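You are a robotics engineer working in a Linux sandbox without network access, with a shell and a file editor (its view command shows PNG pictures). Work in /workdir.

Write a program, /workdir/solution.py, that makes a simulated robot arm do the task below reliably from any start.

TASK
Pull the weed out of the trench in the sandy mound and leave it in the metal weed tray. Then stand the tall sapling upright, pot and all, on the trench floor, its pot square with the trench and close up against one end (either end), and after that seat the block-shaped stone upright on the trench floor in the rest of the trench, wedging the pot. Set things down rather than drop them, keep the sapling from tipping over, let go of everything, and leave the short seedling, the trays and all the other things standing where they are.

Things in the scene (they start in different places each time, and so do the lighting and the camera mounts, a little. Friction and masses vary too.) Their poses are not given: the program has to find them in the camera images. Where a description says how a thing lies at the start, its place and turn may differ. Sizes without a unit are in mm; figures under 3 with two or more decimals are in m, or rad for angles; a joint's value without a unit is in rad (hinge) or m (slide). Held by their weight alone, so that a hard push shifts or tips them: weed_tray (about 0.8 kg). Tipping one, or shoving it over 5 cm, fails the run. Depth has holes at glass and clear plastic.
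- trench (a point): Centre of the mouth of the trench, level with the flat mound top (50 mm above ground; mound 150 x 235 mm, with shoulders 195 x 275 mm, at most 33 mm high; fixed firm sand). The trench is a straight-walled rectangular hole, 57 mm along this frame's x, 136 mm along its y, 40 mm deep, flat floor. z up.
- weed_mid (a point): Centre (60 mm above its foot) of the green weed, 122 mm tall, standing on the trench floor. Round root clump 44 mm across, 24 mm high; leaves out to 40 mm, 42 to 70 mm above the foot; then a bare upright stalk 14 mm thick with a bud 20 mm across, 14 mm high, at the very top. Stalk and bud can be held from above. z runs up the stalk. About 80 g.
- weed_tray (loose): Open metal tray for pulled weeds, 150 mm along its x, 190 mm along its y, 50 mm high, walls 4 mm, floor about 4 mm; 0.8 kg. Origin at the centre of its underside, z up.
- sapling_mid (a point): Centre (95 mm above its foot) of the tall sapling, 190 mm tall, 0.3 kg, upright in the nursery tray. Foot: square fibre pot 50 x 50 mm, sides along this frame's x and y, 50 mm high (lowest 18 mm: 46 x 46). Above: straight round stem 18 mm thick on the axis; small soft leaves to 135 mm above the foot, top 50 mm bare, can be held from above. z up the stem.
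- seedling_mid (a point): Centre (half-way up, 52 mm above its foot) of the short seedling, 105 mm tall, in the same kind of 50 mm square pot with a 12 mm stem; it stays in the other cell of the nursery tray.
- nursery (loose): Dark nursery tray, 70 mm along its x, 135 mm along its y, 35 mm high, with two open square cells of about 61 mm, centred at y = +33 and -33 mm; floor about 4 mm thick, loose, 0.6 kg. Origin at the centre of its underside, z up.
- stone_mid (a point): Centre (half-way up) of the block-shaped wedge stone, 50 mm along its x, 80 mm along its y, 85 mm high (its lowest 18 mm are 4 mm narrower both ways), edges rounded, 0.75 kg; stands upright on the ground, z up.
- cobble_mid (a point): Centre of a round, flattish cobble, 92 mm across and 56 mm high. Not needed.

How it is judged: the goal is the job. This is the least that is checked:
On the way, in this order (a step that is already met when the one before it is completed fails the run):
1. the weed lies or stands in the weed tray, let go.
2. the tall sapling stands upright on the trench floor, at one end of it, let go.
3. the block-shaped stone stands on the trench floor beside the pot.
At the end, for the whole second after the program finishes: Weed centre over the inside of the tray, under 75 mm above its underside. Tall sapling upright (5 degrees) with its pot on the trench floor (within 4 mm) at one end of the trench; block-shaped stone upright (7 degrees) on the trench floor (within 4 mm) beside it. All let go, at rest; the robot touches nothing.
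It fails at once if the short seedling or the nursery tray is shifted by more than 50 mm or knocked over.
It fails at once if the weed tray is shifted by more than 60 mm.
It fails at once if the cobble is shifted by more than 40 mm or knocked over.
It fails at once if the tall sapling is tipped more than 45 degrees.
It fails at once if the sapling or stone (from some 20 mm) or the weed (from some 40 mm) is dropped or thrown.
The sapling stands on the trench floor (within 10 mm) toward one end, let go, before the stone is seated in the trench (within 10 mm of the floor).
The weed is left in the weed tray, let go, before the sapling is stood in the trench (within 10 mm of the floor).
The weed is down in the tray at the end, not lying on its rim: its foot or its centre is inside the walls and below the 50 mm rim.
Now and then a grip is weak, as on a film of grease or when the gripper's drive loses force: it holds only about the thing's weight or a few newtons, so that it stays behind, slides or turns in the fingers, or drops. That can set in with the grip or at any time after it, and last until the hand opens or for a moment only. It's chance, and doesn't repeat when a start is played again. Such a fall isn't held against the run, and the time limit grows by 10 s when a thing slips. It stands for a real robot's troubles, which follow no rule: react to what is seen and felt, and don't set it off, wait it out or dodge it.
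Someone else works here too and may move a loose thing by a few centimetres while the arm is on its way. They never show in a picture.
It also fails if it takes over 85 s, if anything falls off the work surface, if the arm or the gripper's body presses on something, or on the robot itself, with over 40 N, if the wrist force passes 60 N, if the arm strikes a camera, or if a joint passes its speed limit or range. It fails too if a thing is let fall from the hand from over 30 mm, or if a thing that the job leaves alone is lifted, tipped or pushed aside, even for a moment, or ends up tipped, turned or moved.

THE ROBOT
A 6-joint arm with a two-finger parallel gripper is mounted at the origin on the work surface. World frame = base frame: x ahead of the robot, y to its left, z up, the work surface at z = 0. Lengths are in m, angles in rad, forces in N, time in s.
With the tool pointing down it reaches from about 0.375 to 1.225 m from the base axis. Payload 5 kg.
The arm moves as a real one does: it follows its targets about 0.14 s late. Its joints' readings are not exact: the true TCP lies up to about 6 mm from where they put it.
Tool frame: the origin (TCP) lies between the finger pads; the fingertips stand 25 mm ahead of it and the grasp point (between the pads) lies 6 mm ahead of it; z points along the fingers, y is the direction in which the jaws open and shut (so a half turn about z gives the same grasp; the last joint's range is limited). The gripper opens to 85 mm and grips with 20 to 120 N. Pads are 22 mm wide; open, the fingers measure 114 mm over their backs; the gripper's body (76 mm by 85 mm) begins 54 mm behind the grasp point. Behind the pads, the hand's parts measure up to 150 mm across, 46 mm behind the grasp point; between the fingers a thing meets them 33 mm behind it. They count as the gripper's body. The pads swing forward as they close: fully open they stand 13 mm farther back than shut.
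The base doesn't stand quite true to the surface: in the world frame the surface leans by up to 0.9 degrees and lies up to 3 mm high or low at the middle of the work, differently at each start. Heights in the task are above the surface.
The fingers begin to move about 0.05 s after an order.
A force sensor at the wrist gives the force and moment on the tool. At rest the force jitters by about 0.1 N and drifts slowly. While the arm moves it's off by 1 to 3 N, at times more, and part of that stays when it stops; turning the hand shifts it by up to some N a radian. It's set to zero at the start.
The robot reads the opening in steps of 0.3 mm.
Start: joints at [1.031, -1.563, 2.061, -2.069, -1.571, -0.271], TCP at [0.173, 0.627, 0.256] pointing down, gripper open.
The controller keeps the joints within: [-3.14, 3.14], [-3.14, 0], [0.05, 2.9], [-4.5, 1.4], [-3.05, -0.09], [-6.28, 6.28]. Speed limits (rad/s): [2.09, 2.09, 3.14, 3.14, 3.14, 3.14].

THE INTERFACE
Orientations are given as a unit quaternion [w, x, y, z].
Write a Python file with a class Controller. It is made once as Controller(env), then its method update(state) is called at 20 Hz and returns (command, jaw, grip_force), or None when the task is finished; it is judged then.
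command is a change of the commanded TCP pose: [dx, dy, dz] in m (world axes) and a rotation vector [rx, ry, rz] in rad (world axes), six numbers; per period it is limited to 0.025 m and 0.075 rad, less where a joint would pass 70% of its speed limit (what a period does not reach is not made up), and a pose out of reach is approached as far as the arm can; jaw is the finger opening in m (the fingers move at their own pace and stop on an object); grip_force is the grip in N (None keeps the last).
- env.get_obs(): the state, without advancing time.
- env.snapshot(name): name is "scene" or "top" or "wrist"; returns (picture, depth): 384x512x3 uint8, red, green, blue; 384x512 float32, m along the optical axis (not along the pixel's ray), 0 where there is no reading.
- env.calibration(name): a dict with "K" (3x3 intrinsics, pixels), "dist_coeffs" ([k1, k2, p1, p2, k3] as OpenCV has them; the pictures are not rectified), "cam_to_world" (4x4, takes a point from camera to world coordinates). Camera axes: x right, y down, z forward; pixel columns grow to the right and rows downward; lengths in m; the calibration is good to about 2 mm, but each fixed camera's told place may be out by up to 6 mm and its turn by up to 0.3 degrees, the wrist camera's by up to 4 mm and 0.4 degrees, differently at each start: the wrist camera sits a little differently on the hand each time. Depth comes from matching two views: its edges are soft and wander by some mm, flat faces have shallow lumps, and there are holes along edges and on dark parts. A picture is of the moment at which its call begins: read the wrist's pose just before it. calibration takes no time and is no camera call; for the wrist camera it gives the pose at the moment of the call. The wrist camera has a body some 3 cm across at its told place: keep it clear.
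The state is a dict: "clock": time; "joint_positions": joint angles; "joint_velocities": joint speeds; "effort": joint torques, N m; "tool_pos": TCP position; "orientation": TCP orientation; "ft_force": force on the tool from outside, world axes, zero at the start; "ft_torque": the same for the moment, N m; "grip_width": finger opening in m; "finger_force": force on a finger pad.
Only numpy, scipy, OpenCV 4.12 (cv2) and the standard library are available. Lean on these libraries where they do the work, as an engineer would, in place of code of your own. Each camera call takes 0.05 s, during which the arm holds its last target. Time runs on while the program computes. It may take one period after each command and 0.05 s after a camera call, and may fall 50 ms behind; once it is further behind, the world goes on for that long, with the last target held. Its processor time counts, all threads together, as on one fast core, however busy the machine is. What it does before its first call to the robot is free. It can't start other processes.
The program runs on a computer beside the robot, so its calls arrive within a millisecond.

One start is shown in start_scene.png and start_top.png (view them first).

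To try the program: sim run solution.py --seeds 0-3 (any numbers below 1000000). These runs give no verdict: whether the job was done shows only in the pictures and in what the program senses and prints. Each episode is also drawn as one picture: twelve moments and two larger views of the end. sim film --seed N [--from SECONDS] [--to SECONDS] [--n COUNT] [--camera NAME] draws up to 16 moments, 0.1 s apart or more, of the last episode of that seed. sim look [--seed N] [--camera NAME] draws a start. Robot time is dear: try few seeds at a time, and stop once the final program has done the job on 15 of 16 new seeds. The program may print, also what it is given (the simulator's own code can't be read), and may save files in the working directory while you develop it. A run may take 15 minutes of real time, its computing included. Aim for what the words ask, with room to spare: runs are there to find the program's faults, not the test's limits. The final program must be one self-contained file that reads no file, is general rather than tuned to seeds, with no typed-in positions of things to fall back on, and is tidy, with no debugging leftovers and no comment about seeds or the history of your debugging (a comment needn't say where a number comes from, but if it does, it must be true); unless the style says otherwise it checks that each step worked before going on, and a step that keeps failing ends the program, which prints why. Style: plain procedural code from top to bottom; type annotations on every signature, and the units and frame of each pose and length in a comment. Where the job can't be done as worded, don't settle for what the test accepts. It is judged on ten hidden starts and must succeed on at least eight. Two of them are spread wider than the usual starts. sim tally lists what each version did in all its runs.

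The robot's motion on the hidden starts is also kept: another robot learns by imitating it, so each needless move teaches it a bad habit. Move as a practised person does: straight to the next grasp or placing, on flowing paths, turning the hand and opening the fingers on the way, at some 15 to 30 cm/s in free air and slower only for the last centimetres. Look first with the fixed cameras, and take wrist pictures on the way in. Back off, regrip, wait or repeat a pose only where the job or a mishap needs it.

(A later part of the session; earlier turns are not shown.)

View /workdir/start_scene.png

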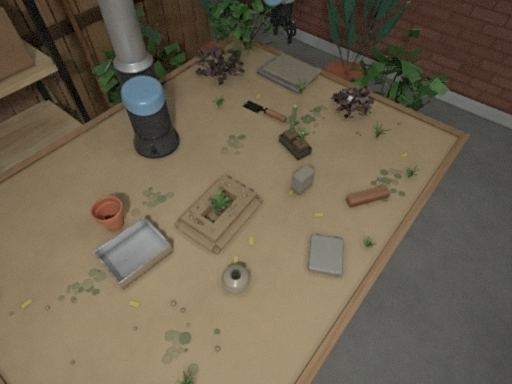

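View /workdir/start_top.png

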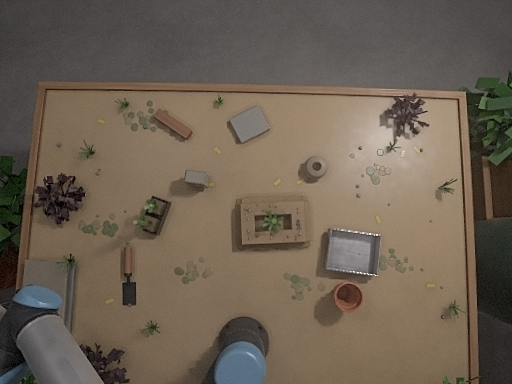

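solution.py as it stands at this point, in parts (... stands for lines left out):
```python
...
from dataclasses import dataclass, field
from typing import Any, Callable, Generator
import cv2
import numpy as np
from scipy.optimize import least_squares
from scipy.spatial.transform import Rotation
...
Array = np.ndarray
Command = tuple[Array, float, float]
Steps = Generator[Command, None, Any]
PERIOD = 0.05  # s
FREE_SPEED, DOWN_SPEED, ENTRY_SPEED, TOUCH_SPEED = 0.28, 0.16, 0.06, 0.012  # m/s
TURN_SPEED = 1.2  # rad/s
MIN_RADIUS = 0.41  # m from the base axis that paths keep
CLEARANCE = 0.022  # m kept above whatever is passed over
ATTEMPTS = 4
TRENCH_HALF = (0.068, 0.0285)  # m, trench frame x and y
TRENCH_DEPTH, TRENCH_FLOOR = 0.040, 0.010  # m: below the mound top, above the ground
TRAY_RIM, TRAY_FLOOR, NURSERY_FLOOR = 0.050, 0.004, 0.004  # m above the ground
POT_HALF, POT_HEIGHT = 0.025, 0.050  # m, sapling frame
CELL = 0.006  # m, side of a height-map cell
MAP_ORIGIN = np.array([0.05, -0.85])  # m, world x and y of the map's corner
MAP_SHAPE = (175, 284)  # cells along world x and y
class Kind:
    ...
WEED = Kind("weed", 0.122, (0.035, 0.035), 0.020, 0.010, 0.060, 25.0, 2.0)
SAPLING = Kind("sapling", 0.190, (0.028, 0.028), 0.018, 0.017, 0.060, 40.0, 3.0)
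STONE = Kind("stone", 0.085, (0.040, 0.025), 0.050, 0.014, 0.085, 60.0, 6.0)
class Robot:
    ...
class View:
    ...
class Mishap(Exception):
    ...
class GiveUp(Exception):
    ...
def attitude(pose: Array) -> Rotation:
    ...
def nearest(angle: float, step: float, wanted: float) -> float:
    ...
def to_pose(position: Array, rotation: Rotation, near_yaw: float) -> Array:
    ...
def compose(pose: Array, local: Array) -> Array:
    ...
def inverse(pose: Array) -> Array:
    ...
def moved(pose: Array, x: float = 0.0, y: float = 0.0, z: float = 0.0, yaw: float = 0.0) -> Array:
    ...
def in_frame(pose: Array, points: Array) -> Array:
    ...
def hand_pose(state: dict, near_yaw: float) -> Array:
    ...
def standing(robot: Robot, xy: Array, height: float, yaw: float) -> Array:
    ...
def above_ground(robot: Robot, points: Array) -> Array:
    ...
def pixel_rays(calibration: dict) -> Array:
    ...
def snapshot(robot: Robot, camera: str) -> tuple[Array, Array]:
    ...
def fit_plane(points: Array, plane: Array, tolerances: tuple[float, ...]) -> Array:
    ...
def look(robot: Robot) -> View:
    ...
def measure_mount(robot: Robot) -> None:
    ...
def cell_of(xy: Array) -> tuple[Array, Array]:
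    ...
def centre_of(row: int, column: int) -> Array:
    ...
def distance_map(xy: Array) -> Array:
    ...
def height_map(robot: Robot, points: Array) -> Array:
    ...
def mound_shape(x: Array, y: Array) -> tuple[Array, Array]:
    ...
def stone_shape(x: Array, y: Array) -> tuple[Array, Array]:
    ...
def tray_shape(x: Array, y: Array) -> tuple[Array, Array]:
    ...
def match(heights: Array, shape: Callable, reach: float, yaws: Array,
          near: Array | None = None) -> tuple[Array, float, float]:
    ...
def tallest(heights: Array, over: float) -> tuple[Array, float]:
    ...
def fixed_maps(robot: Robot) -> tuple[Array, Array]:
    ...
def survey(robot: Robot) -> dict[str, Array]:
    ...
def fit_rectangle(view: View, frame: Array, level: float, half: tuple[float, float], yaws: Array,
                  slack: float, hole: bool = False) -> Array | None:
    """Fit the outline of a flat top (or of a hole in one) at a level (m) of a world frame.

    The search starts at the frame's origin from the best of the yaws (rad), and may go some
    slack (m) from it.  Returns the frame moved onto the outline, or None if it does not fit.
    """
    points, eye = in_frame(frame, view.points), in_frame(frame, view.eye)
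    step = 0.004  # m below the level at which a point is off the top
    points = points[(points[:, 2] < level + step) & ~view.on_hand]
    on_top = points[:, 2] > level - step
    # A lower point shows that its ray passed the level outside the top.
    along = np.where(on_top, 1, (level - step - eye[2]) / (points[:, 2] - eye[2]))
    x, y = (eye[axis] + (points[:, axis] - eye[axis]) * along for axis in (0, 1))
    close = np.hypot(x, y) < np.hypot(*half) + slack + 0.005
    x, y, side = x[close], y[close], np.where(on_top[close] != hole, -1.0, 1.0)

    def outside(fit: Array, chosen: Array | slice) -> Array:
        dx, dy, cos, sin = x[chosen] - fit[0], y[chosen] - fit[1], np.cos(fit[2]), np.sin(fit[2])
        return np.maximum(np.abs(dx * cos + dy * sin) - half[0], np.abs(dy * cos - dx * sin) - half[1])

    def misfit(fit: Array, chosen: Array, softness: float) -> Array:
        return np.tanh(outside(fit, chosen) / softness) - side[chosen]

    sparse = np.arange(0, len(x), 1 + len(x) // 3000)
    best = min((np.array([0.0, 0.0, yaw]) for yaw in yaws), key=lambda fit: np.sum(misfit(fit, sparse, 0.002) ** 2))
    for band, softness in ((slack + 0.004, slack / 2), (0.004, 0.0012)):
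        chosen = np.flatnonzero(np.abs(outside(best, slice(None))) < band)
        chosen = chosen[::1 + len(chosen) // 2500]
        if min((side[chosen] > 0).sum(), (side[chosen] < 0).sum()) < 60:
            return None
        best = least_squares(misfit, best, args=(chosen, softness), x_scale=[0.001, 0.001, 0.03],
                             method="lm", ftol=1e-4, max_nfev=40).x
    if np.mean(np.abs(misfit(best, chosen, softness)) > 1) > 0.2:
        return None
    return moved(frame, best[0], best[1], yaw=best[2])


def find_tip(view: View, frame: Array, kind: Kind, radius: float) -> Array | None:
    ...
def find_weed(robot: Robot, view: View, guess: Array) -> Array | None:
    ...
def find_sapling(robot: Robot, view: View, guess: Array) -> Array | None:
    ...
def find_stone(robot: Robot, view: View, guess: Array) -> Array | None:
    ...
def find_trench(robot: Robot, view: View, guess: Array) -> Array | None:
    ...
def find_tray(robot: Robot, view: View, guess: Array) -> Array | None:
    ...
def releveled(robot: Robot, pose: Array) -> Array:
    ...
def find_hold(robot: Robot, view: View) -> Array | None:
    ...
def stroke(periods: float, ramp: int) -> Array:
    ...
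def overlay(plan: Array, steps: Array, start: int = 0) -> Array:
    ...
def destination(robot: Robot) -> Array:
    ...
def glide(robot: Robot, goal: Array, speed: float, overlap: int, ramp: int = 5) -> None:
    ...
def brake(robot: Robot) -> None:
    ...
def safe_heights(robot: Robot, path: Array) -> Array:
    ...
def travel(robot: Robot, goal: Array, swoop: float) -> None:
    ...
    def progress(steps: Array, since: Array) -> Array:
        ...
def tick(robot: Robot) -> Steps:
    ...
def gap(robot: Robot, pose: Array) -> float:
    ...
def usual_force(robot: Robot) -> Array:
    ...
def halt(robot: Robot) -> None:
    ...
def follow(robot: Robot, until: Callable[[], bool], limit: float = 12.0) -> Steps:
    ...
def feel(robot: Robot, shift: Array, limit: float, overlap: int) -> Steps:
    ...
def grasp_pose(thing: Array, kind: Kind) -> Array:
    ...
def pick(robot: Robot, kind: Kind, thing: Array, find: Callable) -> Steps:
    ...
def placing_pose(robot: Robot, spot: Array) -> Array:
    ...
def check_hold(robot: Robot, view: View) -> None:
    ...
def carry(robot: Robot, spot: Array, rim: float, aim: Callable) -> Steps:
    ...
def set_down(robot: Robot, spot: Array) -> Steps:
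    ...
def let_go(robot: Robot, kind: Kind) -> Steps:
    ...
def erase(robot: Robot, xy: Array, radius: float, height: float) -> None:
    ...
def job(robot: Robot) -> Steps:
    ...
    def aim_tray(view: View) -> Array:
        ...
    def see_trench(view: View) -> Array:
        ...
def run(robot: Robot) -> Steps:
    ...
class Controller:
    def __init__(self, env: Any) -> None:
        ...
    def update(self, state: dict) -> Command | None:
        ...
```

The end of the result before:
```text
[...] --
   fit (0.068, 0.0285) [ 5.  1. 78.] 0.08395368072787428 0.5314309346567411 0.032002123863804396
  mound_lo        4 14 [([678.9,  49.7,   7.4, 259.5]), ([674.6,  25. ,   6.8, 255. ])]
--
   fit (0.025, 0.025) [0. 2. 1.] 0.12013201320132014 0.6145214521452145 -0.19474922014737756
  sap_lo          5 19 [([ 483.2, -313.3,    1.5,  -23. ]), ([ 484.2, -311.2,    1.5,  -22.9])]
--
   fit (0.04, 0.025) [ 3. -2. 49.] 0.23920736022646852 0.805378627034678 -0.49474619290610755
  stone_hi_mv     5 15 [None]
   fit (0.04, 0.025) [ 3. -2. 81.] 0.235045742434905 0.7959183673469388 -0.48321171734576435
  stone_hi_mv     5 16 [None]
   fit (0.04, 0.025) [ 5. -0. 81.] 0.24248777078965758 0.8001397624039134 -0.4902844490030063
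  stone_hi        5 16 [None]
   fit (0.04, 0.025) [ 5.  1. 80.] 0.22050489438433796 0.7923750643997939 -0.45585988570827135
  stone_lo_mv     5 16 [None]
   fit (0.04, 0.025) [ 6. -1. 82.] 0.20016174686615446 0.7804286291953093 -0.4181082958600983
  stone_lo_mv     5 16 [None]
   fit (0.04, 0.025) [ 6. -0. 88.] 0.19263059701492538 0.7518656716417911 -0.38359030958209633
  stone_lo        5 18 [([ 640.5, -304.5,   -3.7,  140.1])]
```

```bash
cd /workdir; python3 - <<'E'
s=open('solution.py').read()
s=s.replace("np.abs(dy * cos - dx * sin) - half[1])\n","np.abs(dy * cos - dx * sin) - half[1]) + fit[3]\n")
s=s.replace("        return np.tanh(outside(fit, chosen) / softness) - side[chosen]","        return np.r_[np.tanh(outside(fit, chosen) / softness) - side[chosen], fit[3] / 0.0004]")
s=s.replace("np.array([0.0, 0.0, yaw]) for","np.array([0.0, 0.0, yaw, 0.0]) for").replace("x_scale=[0.001, 0.001, 0.03]","x_scale=[0.001, 0.001, 0.03, 0.001]")
s=s.replace("> 1) > 0.2:\n","> 1) > 0.2 or abs(best[3]) > 0.004:\n")
s=s.replace("    def outside(fit: Array","    # A fit is x, y, yaw, and how far soft or rounded edges shrink the outline.\n    def outside(fit: Array")
open('solution.py','w').write(s)
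E
OMP_NUM_THREADS=1 python3 a5.py | sed 's/array//g' | grep -E "stone_|sap_"
cat > devtail.py <<'E'

import pickle as _pk, os as _os
np.set_printoptions(precision=3,suppress=True,linewidth=200)
_Base=Controller
class _Env:
    def __init__(s,e): s.e=e; s.shots=[]
    def calibration(s,n): return s.e.calibration(n)
    def get_obs(s): return s.e.get_obs()
    def snapshot(s,n):
        o,c=s.e.get_obs(),s.e.calibration(n); r=s.e.snapshot(n); s.shots.append((n,o,c)+tuple(r)); return r
class Controller(_Base):
    def __init__(s,env):
        s.e=_Env(env); s.log=[]; super().__init__(s.e)
    def update(s,st):
        r=super().update(st)
        s.log.append((st,s.robot.pose.copy(),s.robot.jaw,s.robot.grip,s.robot.load and s.robot.load.name))
        if r is None:
            name='data/r%05d.pkl'%(int(abs(s.e.shots[0][2]['cam_to_world'][0,3])*1e7)%100000)
            print('dump',name); _pk.dump((s.log,s.e.shots),open(name,'wb'))
        return r
E
cat solution.py devtail.py > dev.py; sim run dev.py --seeds 0-1
```

```text
  sap_hi_mv       5 22 [([395.1, 327.1,   2.8,  14.4]), ([396.1, 326.7,   2.8,  14.4])]
  sap_hi_mv       5 20 [([395.5, 327.1,   2.7,  13.1]), ([395.6, 327.7,   2.7,  12.8])]
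  sap_hi          5 21 [([396.3, 327.6,   2.9,  14.6]), ([396.2, 328.2,   2.9,  14.6])]
  sap_lo          5 20 [([396.2, 327.2,   3. ,  13.9]), ([396.2, 328.3,   3. ,  13.9])]
  sap_at          5 21 [([396.3, 327.4,   3.2,  13.7]), ([396.9, 329. ,   3.2,  13.7])]
  sap_up          5 20 [([395.9, 327.5,   2.9,  14. ]), ([396.2, 328.1,   2.9,  14. ])]
  stone_hi_mv     5 16 [([ 559.9, -299.3,   -1.5,  151.6])]
  stone_hi_mv     5 16 [([ 558.7, -299.2,   -1.3,  151.9])]
  stone_hi        5 17 [([ 559.1, -299.9,   -1.3,  151.6])]
  stone_lo_mv     6 19 [([ 568.8, -286.9,   -1.5,  152.1])]
  stone_lo_mv     5 19 [([ 568.6, -286.5,   -1.5,  152. ])]
  stone_lo        5 20 [([ 568.8, -286.4,   -1.1,  152.6])]
  sap_hi_mv       5  7 [None]
  sap_hi_mv       6 23 [([396.6, 182.6,   3.8,  10.6]), ([396.3, 183.6,   3.8,  10.6])]
  sap_hi          5 23 [([396.6, 183.1,   4. ,  12. ]), ([397., 184.,   4.,  12.])]
  sap_lo          6 23 [([396.5, 183.2,   3.7,  11.1]), ([397.1, 184.2,   3.7,  11.1])]
  sap_at          5 22 [([396.9, 183.4,   3.6,   9.8]), ([397. , 184.3,   3.6,   9.8])]
  sap_up          5 23 [([396.6, 183.6,   4. ,  11.1]), ([397. , 183.4,   4. ,  11.1])]
  stone_hi_mv     5 18 [([559.6, 313.1,  -2.8, 137.2])]
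  stone_hi_mv     5 18 [([560.6, 313.3,  -2.5, 137.2])]
  stone_hi        6 18 [([561.8, 313.6,  -2.1, 136.9])]
  stone_lo_mv     5 17 [([561.8, 313.8,  -2.6, 137.2])]
  stone_lo_mv     5 18 [([542.8, 303.4,  -2.3, 137.1])]
  stone_lo        5 19 [([542.9, 303.7,  -2.2, 137.3])]
  sap_hi_mv       6  8 [None]
  sap_hi_mv       6 23 [([ 483.9, -312.3,    1.8,  -22.7]), ([ 484.5, -311.8,    1.7,  -22.7])]
  sap_hi          6 25 [([ 483. , -313. ,    2. ,  -23.9]), ([ 484. , -312.6,    2. ,  -23.8])]
  sap_lo          6 24 [([ 483.2, -313.3,    1.5,  -23. ]), ([ 483.6, -312.6,    1.5,  -23. ])]
  sap_at          5 24 [([ 482.8, -313.1,    1.3,  -23.2]), ([ 483.6, -312.8,    1.3,  -23.2])]
  sap_up          5 24 [([ 482.4, -312.9,    1.7,  -22.7]), ([ 483.7, -312.6,    1.7,  -22.7])]
  stone_hi_mv     6 18 [([ 639.7, -305.1,   -3.6,  138.4])]
  stone_hi_mv     5 17 [([ 641. , -305.5,   -3.5,  139.9])]
  stone_hi        5 17 [([ 641.2, -305.1,   -3.4,  140. ])]
  stone_lo_mv     5 17 [([ 640.8, -305.3,   -3.7,  139.5])]
  stone_lo_mv     6 19 [([ 640.9, -305.4,   -3.8,  140. ])]
  stone_lo        6 20 [([ 641. , -305.6,   -3.7,  140.6])]
seed 0: ran (27.17 s, 0.12 s of it while the program computed)
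  peaks (forces smoothed over 0.04 s; joint_speed as a share of its limit): {'wrist_N': 23.02, 'joint_speed': 0.35}
  printed:
    mount [-0.169 -1.586  0.   ]
    trench [  539.   -103.     17.1     7.2     4.1 -1832.6] [  541.3  -101.8    11.6     8.      0.  -1826.5]
    trench [  541.3  -101.8    11.6     8.      0.  -1826.5] [  541.   -102.     11.4     8.3    -0.3 -1827.1]
    hold 4.9167 [  -3.4    0.  -111.8    0.     0.     0. ]
    hold 6.6167 [  -3.3    0.  -111.9    0.     0.     0. ]
    tray [ 0.341 -0.403  0.01   0.007  0.004  1.44 ] [ 0.341 -0.403  0.003  0.011 -0.001  1.44 ]
    landed True [ 0.058  0.046 -0.445]
    hold 14.1167 [  -0.9    0.6 -172.9    0.     0.     4.9]
    hold 16.2167 [  -0.8    0.4 -172.9   -0.     0.   -10.2]
    trench [  541.   -102.     11.4     8.3    -0.3 -1827.1] [  541.7  -101.7    11.6     7.9    -0.1 -1828.3]
    end True [-2.977 -0.211  2.756]
    landed True [-2.895 -0.155  0.453]
    hold 21.5667 [ -1.3   0.  -71.    0.    1.    0. ]
    hold 22.5667 [ -1.4   0.  -71.    0.    0.    0. ]
    wedge True [-3.931 -0.41   2.693]
    landed True [-3.699 -0.497  0.851]
    dump data/r35219.pkl
seed 1: ran (28.02 s, 0.12 s of it while the program computed)
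  peaks (forces smoothed over 0.04 s; joint_speed as a share of its limit): {'wrist_N': 23.83, 'joint_speed': 0.46}
  printed:
    mount [0.73  2.173 0.   ]
    trench [  497.    -67.      7.6     3.8    13.6 -1309. ] [  499.7   -76.4     9.9     1.1    16.6 -1325.3]
    trench [  499.7   -76.4     9.9     1.1    16.6 -1325.3] [  499.8   -77.3     9.9     1.6    16.6 -1327.3]
    hold 5.0167 [  -2.9    0.  -112.1    0.     0.     0. ]
    hold 7.2667 [  -2.8    0.  -112.1    0.     0.     0. ]
    tray [0.515 0.425 0.003 0.004 0.014 1.571] [ 0.521  0.413  0.003 -0.003  0.015  1.571]
    landed True [ 0.051  0.088 -0.821]
    hold 15.0167 [   0.     0.8 -173.1   -0.     0.    -9. ]
    hold 16.8167 [  -0.4    1.  -173.2   -0.     0.   -34.9]
    trench [  499.8   -77.3     9.9     1.6    16.6 -1327.3] [  499.2   -75.7    10.1     1.5    16.7 -1330.2]
    end True [-1.888 -0.123  2.887]
    landed True [-1.889 -0.265 -0.244]
    hold 22.2667 [ -1.3   0.  -71.1   0.    0.2   0. ]
    hold 23.3667 [ -1.2   0.  -71.2   0.    0.2   0. ]
    wedge True [-3.08  -0.356  2.645]
    landed True [-2.927 -0.462  0.202]
    dump data/r03960.pkl
seed 0 drawn, picture: /workdir/pics/film_13_0.png
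seed 1 drawn, picture: /workdir/pics/film_13_1.png
2 run
```

View /workdir/pics/film_13_0.png

```bash
cd /workdir; cat > plot.py <<'E'
import pickle,sys,numpy as np,cv2
def plot(f,t0=0,t1=99):
    log,shots=pickle.load(open(f,'rb'));log=[l for l in log if t0<=l[0]['clock']<=t1]
    t=np.array([l[0]['clock'] for l in log]);g=lambda k:np.array([l[0][k] for l in log])
    P=g('tool_pos');V=np.diff(P,axis=0,prepend=P[:1])/np.diff(t,prepend=t[0]-.05)[:,None]
    ser=[('z',[P[:,2]]),('speed,vxy',[np.linalg.norm(V,axis=1),np.linalg.norm(V[:,:2],axis=1)]),('yaw',[np.array([l[1][5] for l in log])]),('F',g('ft_force').T),('T',g('ft_torque').T),('w',[g('grip_width')]),('ff',[g('finger_force')])]
    W,H=1900,170;out=[]
    for n,ys in ser:
        im=np.full((H,W,3),255,np.uint8);lo,hi=np.min(ys),np.max(ys)+1e-9;X=lambda x:(x-t[0])/(t[-1]-t[0])*(W-1)
        for k in range(int(t[0])+1,int(t[-1])+1):cv2.line(im,(int(X(k)),0),(int(X(k)),H),(225,225,225));cv2.putText(im,str(k),(int(X(k)),H-3),0,.4,(0,0,0))
        for s in shots:cv2.line(im,(int(X(s[1]['clock'])),0),(int(X(s[1]['clock'])),12),(255,0,255))
        for y,c in zip(ys,[(0,0,200),(0,150,0),(200,0,0)]):cv2.polylines(im,[np.c_[X(t),H-5-(y-lo)/(hi-lo)*(H-10)].astype(np.int32)],False,c,1,16)
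        cv2.putText(im,f'{n} {lo:.3f}..{hi:.3f}',(5,25),0,.55,(0,0,0));im[-1]=0;out.append(im)
    cv2.imwrite('pics/p.png',np.vstack(out))
    ims=[s[3][...,::-1] .copy() for s in shots if t0<=s[1]['clock']<=t1];ts=[s[1]['clock'] for s in shots if t0<=s[1]['clock']<=t1]
    for i,x in zip(ims,ts):cv2.putText(i,'%.2f'%x,(5,25),0,.8,(0,255,255),2)
    ims=[cv2.resize(i,(400,300)) for i in ims]
    while len(ims)%5:ims.append(ims[0]*0)
    cv2.imwrite('pics/w.png',np.vstack([np.hstack(ims[i:i+5]) for i in range(0,len(ims),5)]))
if __name__=='__main__':plot('data/r%s.pkl'%sys.argv[1],*map(float,sys.argv[2:]))
E
python3 plot.py 35219
python3 - <<'E'
import pickle,numpy as np
np.set_printoptions(precision=2,suppress=True,linewidth=200)
log,_=pickle.load(open('/workdir/data/r35219.pkl','rb'))
for l in log:
    t=l[0]['clock']
    if 7.6<t<8.7 or 17.2<t<18.8 or 24<t<25.8: print('%.2f'%t,l[0]['tool_pos']*1000,(l[1][:3]-l[0]['tool_pos'])*1000,l[0]['ft_force'],l[0]['ft_torque'],'%.1f %.0f'%(l[0]['grip_width']*1000,l[0]['finger_force']))
E
```

View /workdir/pics/p.png

View /workdir/pics/w.png

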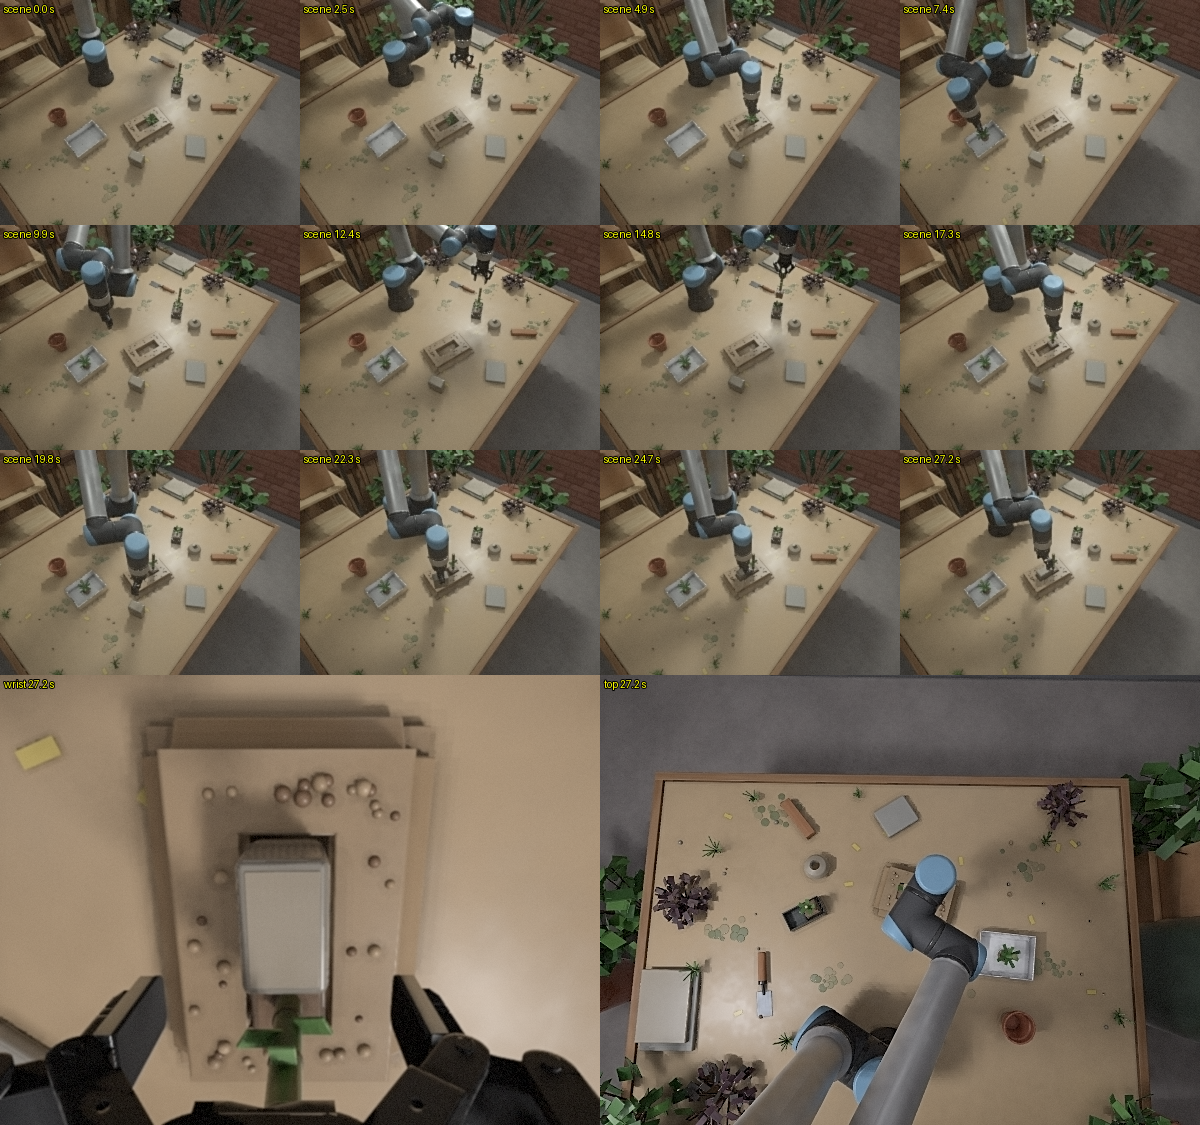

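```text
7.62 [ 340.   -407.72  139.92] [  0.01   0.06 -10.34] [-0.23 -0.81 -0.9 ] [-0.04  0.01 -0.  ] 18.9 24
7.67 [ 340.01 -407.69  137.04] [  0.     0.06 -10.35] [-0.61 -0.7  -1.11] [-0.04  0.02 -0.  ] 18.9 24
7.72 [ 340.01 -407.65  134.15] [  0.     0.05 -10.35] [-0.21 -0.49 -0.81] [-0.03  0.02 -0.01] 18.9 24
7.77 [ 340.01 -407.62  131.22] [  0.01   0.05 -10.08] [-0.44 -0.57 -0.53] [-0.04  0.01 -0.  ] 18.9 24
7.82 [ 339.98 -407.59  128.33] [ 0.03  0.05 -9.12] [ 0.02 -0.32 -0.81] [-0.04  0.01 -0.01] 18.9 24
7.87 [ 340.02 -407.56  125.55] [-0.    0.03 -7.6 ] [ 0.03 -0.81 -0.3 ] [-0.04  0.01 -0.01] 18.9 24
7.92 [ 339.99 -407.5   122.97] [ 0.03 -0.02 -5.87] [-0.29  0.13 -0.3 ] [-0.05  0.   -0.01] 18.9 24
7.97 [ 339.99 -407.43  120.76] [ 0.03 -0.08 -4.26] [-0.29 -0.83 -0.86] [-0.04  0.02 -0.01] 18.9 24
8.02 [ 339.97 -407.4   119.1 ] [ 0.05 -0.11 -3.2 ] [-0.39 -1.18 -0.95] [-0.04  0.02  0.  ] 18.9 24
8.07 [ 339.98 -407.36  117.89] [ 0.04 -0.14 -2.58] [-0.33 -0.48 -0.76] [-0.03  0.01 -0.  ] 18.9 24
8.12 [ 339.96 -407.42  117.04] [ 0.06 -0.07 -2.33] [-0.33 -0.64 -0.51] [-0.03  0.01  0.  ] 18.9 24
8.17 [ 339.99 -407.37  116.3 ] [ 0.04 -0.12 -2.2 ] [-0.45 -0.81 -0.49] [-0.03  0.01 -0.01] 18.9 24
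8.22 [ 340.   -407.39  115.64] [ 0.03 -0.09 -2.13] [-0.38 -0.76 -0.43] [-0.04  0.01 -0.01] 18.9 24
8.27 [ 340.   -407.41  115.07] [ 0.02 -0.06 -2.16] [-0.14 -0.76 -0.55] [-0.03  0.02 -0.01] 18.9 24
8.32 [ 340.05 -407.56  114.56] [0. 0. 0.] [-0.98  0.65 11.94] [ 0.44  0.24 -0.01] 18.9 25
8.37 [ 340.22 -408.03  114.47] [-0.17  0.47  0.08] [-2.14  1.59 20.15] [ 0.85  0.57 -0.01] 18.9 26
8.42 [ 340.16 -407.78  114.15] [-0.11  0.23  0.4 ] [-0.41 -0.7  -0.14] [-0.01  0.03 -0.01] 24.9 0
8.47 [ 340.05 -407.53  114.16] [ 0.   -0.03  0.67] [-0.48 -0.81  0.14] [-0.02  0.03 -0.01] 32.3 0
8.52 [ 340.03 -407.5   114.33] [ 0.02 -0.06  1.75] [-0.37 -0.74  0.09] [-0.03  0.02 -0.01] 39.7 0
8.57 [ 340.04 -407.49  114.53] [ 0.02 -0.06  4.41] [-0.09 -0.87 -0.1 ] [-0.04  0.01 -0.02] 47.4 0
8.62 [ 340.02 -407.44  114.94] [ 0.03 -0.12  8.78] [-0.21 -1.36 -0.46] [-0.04  0.01 -0.01] 54.8 0
8.67 [ 340.01 -407.43  116.1 ] [ 0.04 -0.12 14.03] [-0.21 -1.34 -1.06] [-0.04  0.02 -0.  ] 59.8 0
17.22 [551.07 -65.03 200.72] [ 0.2  -0.05 -9.82] [-0.13 -0.97 -3.58] [-0.04  0.03 -0.01] 16.9 39
17.27 [551.08 -64.99 197.86] [ 0.2  -0.06 -8.88] [-0.26 -1.04 -2.87] [-0.04  0.02 -0.01] 16.9 39
17.32 [551.04 -64.97 194.99] [ 0.31  0.21 -6.97] [-0.37 -0.81 -3.38] [-0.05  0.01 -0.01] 16.9 39
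17.37 [551.05 -64.96 192.44] [ 0.45  0.78 -4.66] [-0.2  -1.01 -3.91] [-0.06  0.01 -0.02] 16.9 39
17.42 [551.02 -64.83 190.34] [ 0.64  1.23 -2.55] [-0.45 -1.03 -4.35] [-0.07  0.02 -0.01] 16.9 39
17.47 [551.03 -64.55 188.91] [ 0.77  1.53 -1.11] [-0.1  -1.2  -3.93] [-0.07  0.03 -0.02] 16.9 39
17.52 [551.13 -64.18 188.12] [ 0.83  1.75 -0.32] [-0.24 -0.76 -3.94] [-0.06  0.04 -0.  ] 16.9 39
17.57 [551.33 -63.74 187.78] [0.78 1.89 0.02] [-0.4  -0.52 -3.99] [-0.05  0.03 -0.01] 16.9 39
17.62 [551.46 -63.18 187.61] [0.81 1.9  0.19] [-0.19 -0.74 -3.59] [-0.05  0.02 -0.01] 16.9 39
17.67 [551.65 -62.65 187.6 ] [0.77 1.95 0.21] [-0.82 -1.67 -3.25] [-0.35  0.13  0.01] 16.9 39
17.72 [551.8  -62.11 187.56] [ 0.   0.  -0.3] [-1.31 -2.29 -3.06] [-0.69  0.23  0.02] 16.9 39
17.77 [551.97 -61.66 187.61] [-0.17 -0.44 -0.96] [-1.23 -3.07 -2.8 ] [-0.98  0.33  0.04] 16.9 39
17.82 [551.95 -61.6  187.54] [-0.16 -0.49 -1.48] [-1.   -3.38 -2.51] [-1.02  0.28  0.04] 16.9 39
17.87 [551.85 -61.82 187.2 ] [-0.05 -0.27 -1.74] [-0.74 -2.91 -2.7 ] [-0.91  0.23  0.03] 16.9 39
17.92 [551.74 -61.95 186.75] [ 0.06 -0.13 -1.89] [-0.69 -2.5  -2.87] [-0.79  0.21  0.03] 16.9 39
17.97 [551.66 -62.02 186.18] [ 0.14 -0.06 -1.93] [-0.78 -2.41 -2.61] [-0.74  0.21  0.03] 16.9 39
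18.02 [551.65 -62.06 185.62] [ 0.14 -0.01 -1.96] [-1.04 -2.44 -3.02] [-0.72  0.2   0.02] 16.9 39
18.07 [551.83 -62.18 185.25] [0. 0. 0.] [-1.61 -2.81  7.9 ] [-0.76  0.64  0.02] 16.9 40
18.12 [552.12 -62.36 185.11] [-0.29  0.18  0.15] [-3.87 -3.01 15.22] [-0.63  1.5   0.05] 16.9 41
18.17 [551.97 -62.21 184.79] [-0.14  0.03  0.46] [-0.28 -0.69 -0.55] [-0.02  0.03 -0.  ] 22.8 0
18.22 [551.82 -62.13 184.87] [ 0.01 -0.05  0.66] [-0.35 -1.01 -0.  ] [-0.03  0.03 -0.01] 30.2 0
18.27 [551.86 -62.12 185.09] [-0.03 -0.06  1.66] [-0.25 -0.84 -0.05] [-0.04  0.02 -0.01] 37.9 0
18.32 [551.84 -62.14 185.23] [-0.01 -0.04  4.37] [-0.14 -0.92 -0.04] [-0.04  0.02 -0.01] 45.3 0
18.37 [551.78 -62.15 185.66] [ 0.05 -0.03  8.66] [-0.14 -1.03 -0.05] [-0.04  0.02 -0.01] 52.7 0
18.42 [551.73 -62.12 186.75] [ 0.1  -0.07 13.93] [-0.51 -0.77 -0.51] [-0.04  0.02 -0.01] 60.1 0
18.47 [551.69 -62.08 189.05] [ 0.14 -0.1  18.93] [-0.11 -0.84 -1.46] [-0.03  0.01 -0.01] 67.2 0
18.52 [551.63 -62.07 192.84] [ 0.2  -0.11 22.72] [-0.74 -0.9  -1.21] [-0.03  0.02 -0.01] 74.0 0
18.57 [551.68 -62.07 198.1 ] [ 0.15 -0.11 25.03] [-0.78 -0.41 -0.22] [-0.04  0.02 -0.  ] 80.8 0
18.62 [551.74 -62.13 204.45] [ 0.09 -0.05 26.25] [-0.46  0.12 -0.38] [-0.03  0.03 -0.01] 84.7 0
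18.67 [551.82 -62.15 211.44] [ 0.1  -0.26 26.83] [-0.15 -1.3  -0.96] [-0.03  0.01 -0.01] 85.0 0
18.72 [551.87 -62.17 218.82] [ 0.44 -1.27 26.76] [ 0.14 -0.6  -0.09] [-0.03  0.02 -0.01] 85.0 0
18.77 [551.96 -62.24 226.29] [ 1.36 -3.76 25.64] [-0.5  -1.16  0.47] [-0.02  0.02 -0.01] 85.0 0
24.02 [ 534.54 -127.16   86.49] [ 0.96  1.37 -1.03] [-0.51 -0.59 -7.4 ] [-0.06  0.04 -0.02] 49.4 64
24.07 [ 534.63 -126.73   85.66] [ 1.01  1.5  -0.19] [-0.53 -0.56 -7.3 ] [-0.06  0.02 -0.01] 49.4 64
24.12 [ 534.82 -126.32   85.32] [0.97 1.66 0.15] [-0.08 -0.64 -6.87] [-0.04  0.02 -0.01] 49.4 64
24.17 [ 534.91 -125.78   85.11] [1.03 1.67 0.37] [-0.2  -0.77 -6.6 ] [-0.05  0.02 -0.01] 49.4 64
24.22 [ 535.11 -125.25   85.1 ] [0.98 1.71 0.38] [ 0.08 -0.73 -6.36] [-0.05  0.01 -0.01] 49.4 64
24.27 [ 535.27 -124.68   85.06] [0.96 1.71 0.42] [ 0.11 -0.83 -6.44] [-0.04  0.02 -0.01] 49.4 64
24.32 [ 535.44 -124.14   85.09] [0.94 1.73 0.4 ] [-0.14 -1.49 -6.46] [-0.21 -0.01 -0.03] 49.4 64
24.37 [ 535.58 -123.86   85.17] [ 0.   0.  -0.3] [ -5.35 -10.24  -4.2 ] [-2.71  1.48 -0.  ] 49.4 64
24.42 [ 535.65 -123.65   85.22] [-0.08 -0.2  -0.95] [ -7.61 -15.3   -3.3 ] [-4.16  2.19 -0.  ] 49.4 64
24.47 [ 535.62 -123.82   85.18] [-0.05 -0.03 -1.51] [ -5.43 -12.7   -3.55] [-3.35  1.5  -0.07] 49.4 64
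24.52 [ 535.57 -123.94   84.92] [ 0.01  0.09 -1.85] [-2.72 -9.34 -3.71] [-2.35  0.66 -0.14] 49.4 64
24.57 [ 535.5  -124.02   84.42] [ 0.08  0.18 -1.95] [-1.43 -7.13 -4.24] [-1.83  0.37 -0.14] 49.4 64
24.62 [ 535.44 -123.99   83.87] [ 0.13  0.15 -2.  ] [-1.29 -6.3  -4.56] [-1.64  0.34 -0.14] 49.4 64
24.67 [ 535.43 -124.05   83.33] [0. 0. 0.] [-5.95 -7.31  8.35] [-1.62  1.68 -0.03] 49.4 66
24.72 [ 535.69 -124.21   83.19] [-0.26  0.16  0.14] [-12.62   0.39  29.06] [0.75 4.13 0.03] 49.4 68
24.77 [ 535.62 -124.02   82.9 ] [-0.19 -0.03  0.43] [-0.61 -0.76 -0.25] [ 0.    0.02 -0.  ] 55.1 0
24.82 [ 535.47 -123.92   82.97] [-0.03 -0.13  0.63] [-0.55 -0.75 -0.07] [-0.03  0.03 -0.01] 62.5 0
24.87 [ 535.45 -123.98   83.14] [-0.01 -0.08  1.67] [-0.32 -0.81 -0.08] [-0.03  0.01 -0.01] 69.6 0
24.92 [ 535.46 -123.99   83.33] [-0.03 -0.09  4.3 ] [-0.29 -0.75 -0.17] [-0.03  0.02 -0.01] 76.4 0
24.97 [ 535.36 -123.96   83.7 ] [ 0.07 -0.17  8.61] [-0.48 -0.66 -0.36] [-0.04  0.01 -0.01] 82.9 0
25.02 [ 535.35 -123.95   84.84] [ 0.08 -0.22 13.76] [-0.38 -1.14 -0.86] [-0.04  0.01 -0.01] 85.0 0
25.07 [ 535.27 -123.98   87.13] [ 0.16 -0.25 18.69] [ 0.17 -0.76 -1.19] [-0.03  0.02 -0.01] 85.0 0
25.12 [ 535.24 -123.98   90.89] [ 0.19 -0.31 22.44] [-0.46 -1.01 -1.45] [-0.03  0.01 -0.01] 85.0 0
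25.17 [ 535.25 -124.03   96.04] [ 0.18 -0.31 24.78] [-0.23 -1.25 -0.66] [-0.02  0.02 -0.  ] 85.0 0
25.22 [ 535.34 -124.12  102.34] [ 0.1  -0.29 25.98] [ 0.44 -1.7   0.23] [-0.03  0.02 -0.01] 85.0 0
25.27 [ 535.4  -124.23  109.29] [ 0.03 -0.23 26.53] [-0.1  -2.06 -0.15] [-0.03  0.01 -0.01] 85.0 0
25.32 [ 535.48 -124.32  116.56] [-0.05 -0.21 26.76] [-0.63 -1.49 -0.03] [-0.03  0.01 -0.01] 85.0 0
25.37 [ 535.53 -124.4   123.96] [-0.1  -0.19 26.86] [-0.51 -1.01  0.65] [-0.04  0.01 -0.  ] 85.0 0
25.42 [ 535.58 -124.49  131.47] [-0.15 -0.15 26.58] [-0.52 -0.   -0.4 ] [-0.04  0.01 -0.01] 85.0 0
25.47 [ 535.53 -124.53  138.9 ] [-0.1  -0.16 25.43] [ 0.28 -0.43 -0.29] [-0.03  0.03 -0.  ] 85.0 0
25.52 [ 535.57 -124.59  146.36] [-0.14 -0.13 22.67] [ 0.34 -1.81 -0.82] [-0.03  0.02 -0.  ] 85.0 0
25.57 [ 535.59 -124.66  153.49] [-0.16 -0.09 18.35] [ 0.3  -1.23 -0.25] [-0.03  0.02 -0.  ] 85.0 0
25.62 [ 535.66 -124.76  159.93] [-0.23 -0.   13.12] [ 0.03 -1.3   0.48] [-0.03  0.03  0.  ] 85.0 0
25.67 [ 535.67 -124.78  165.15] [-0.24  0.02  8.18] [-1.02 -0.75  1.18] [-0.03  0.02 -0.  ] 85.0 0
25.72 [ 535.67 -124.81  168.88] [-0.24  0.05  4.44] [-0.92 -0.54  0.77] [-0.03  0.02 -0.01] 85.0 0
25.77 [ 535.67 -124.86  171.22] [-0.24  0.1   2.1 ] [-0.11 -0.61  1.21] [-0.03  0.02 -0.01] 85.0 0
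```

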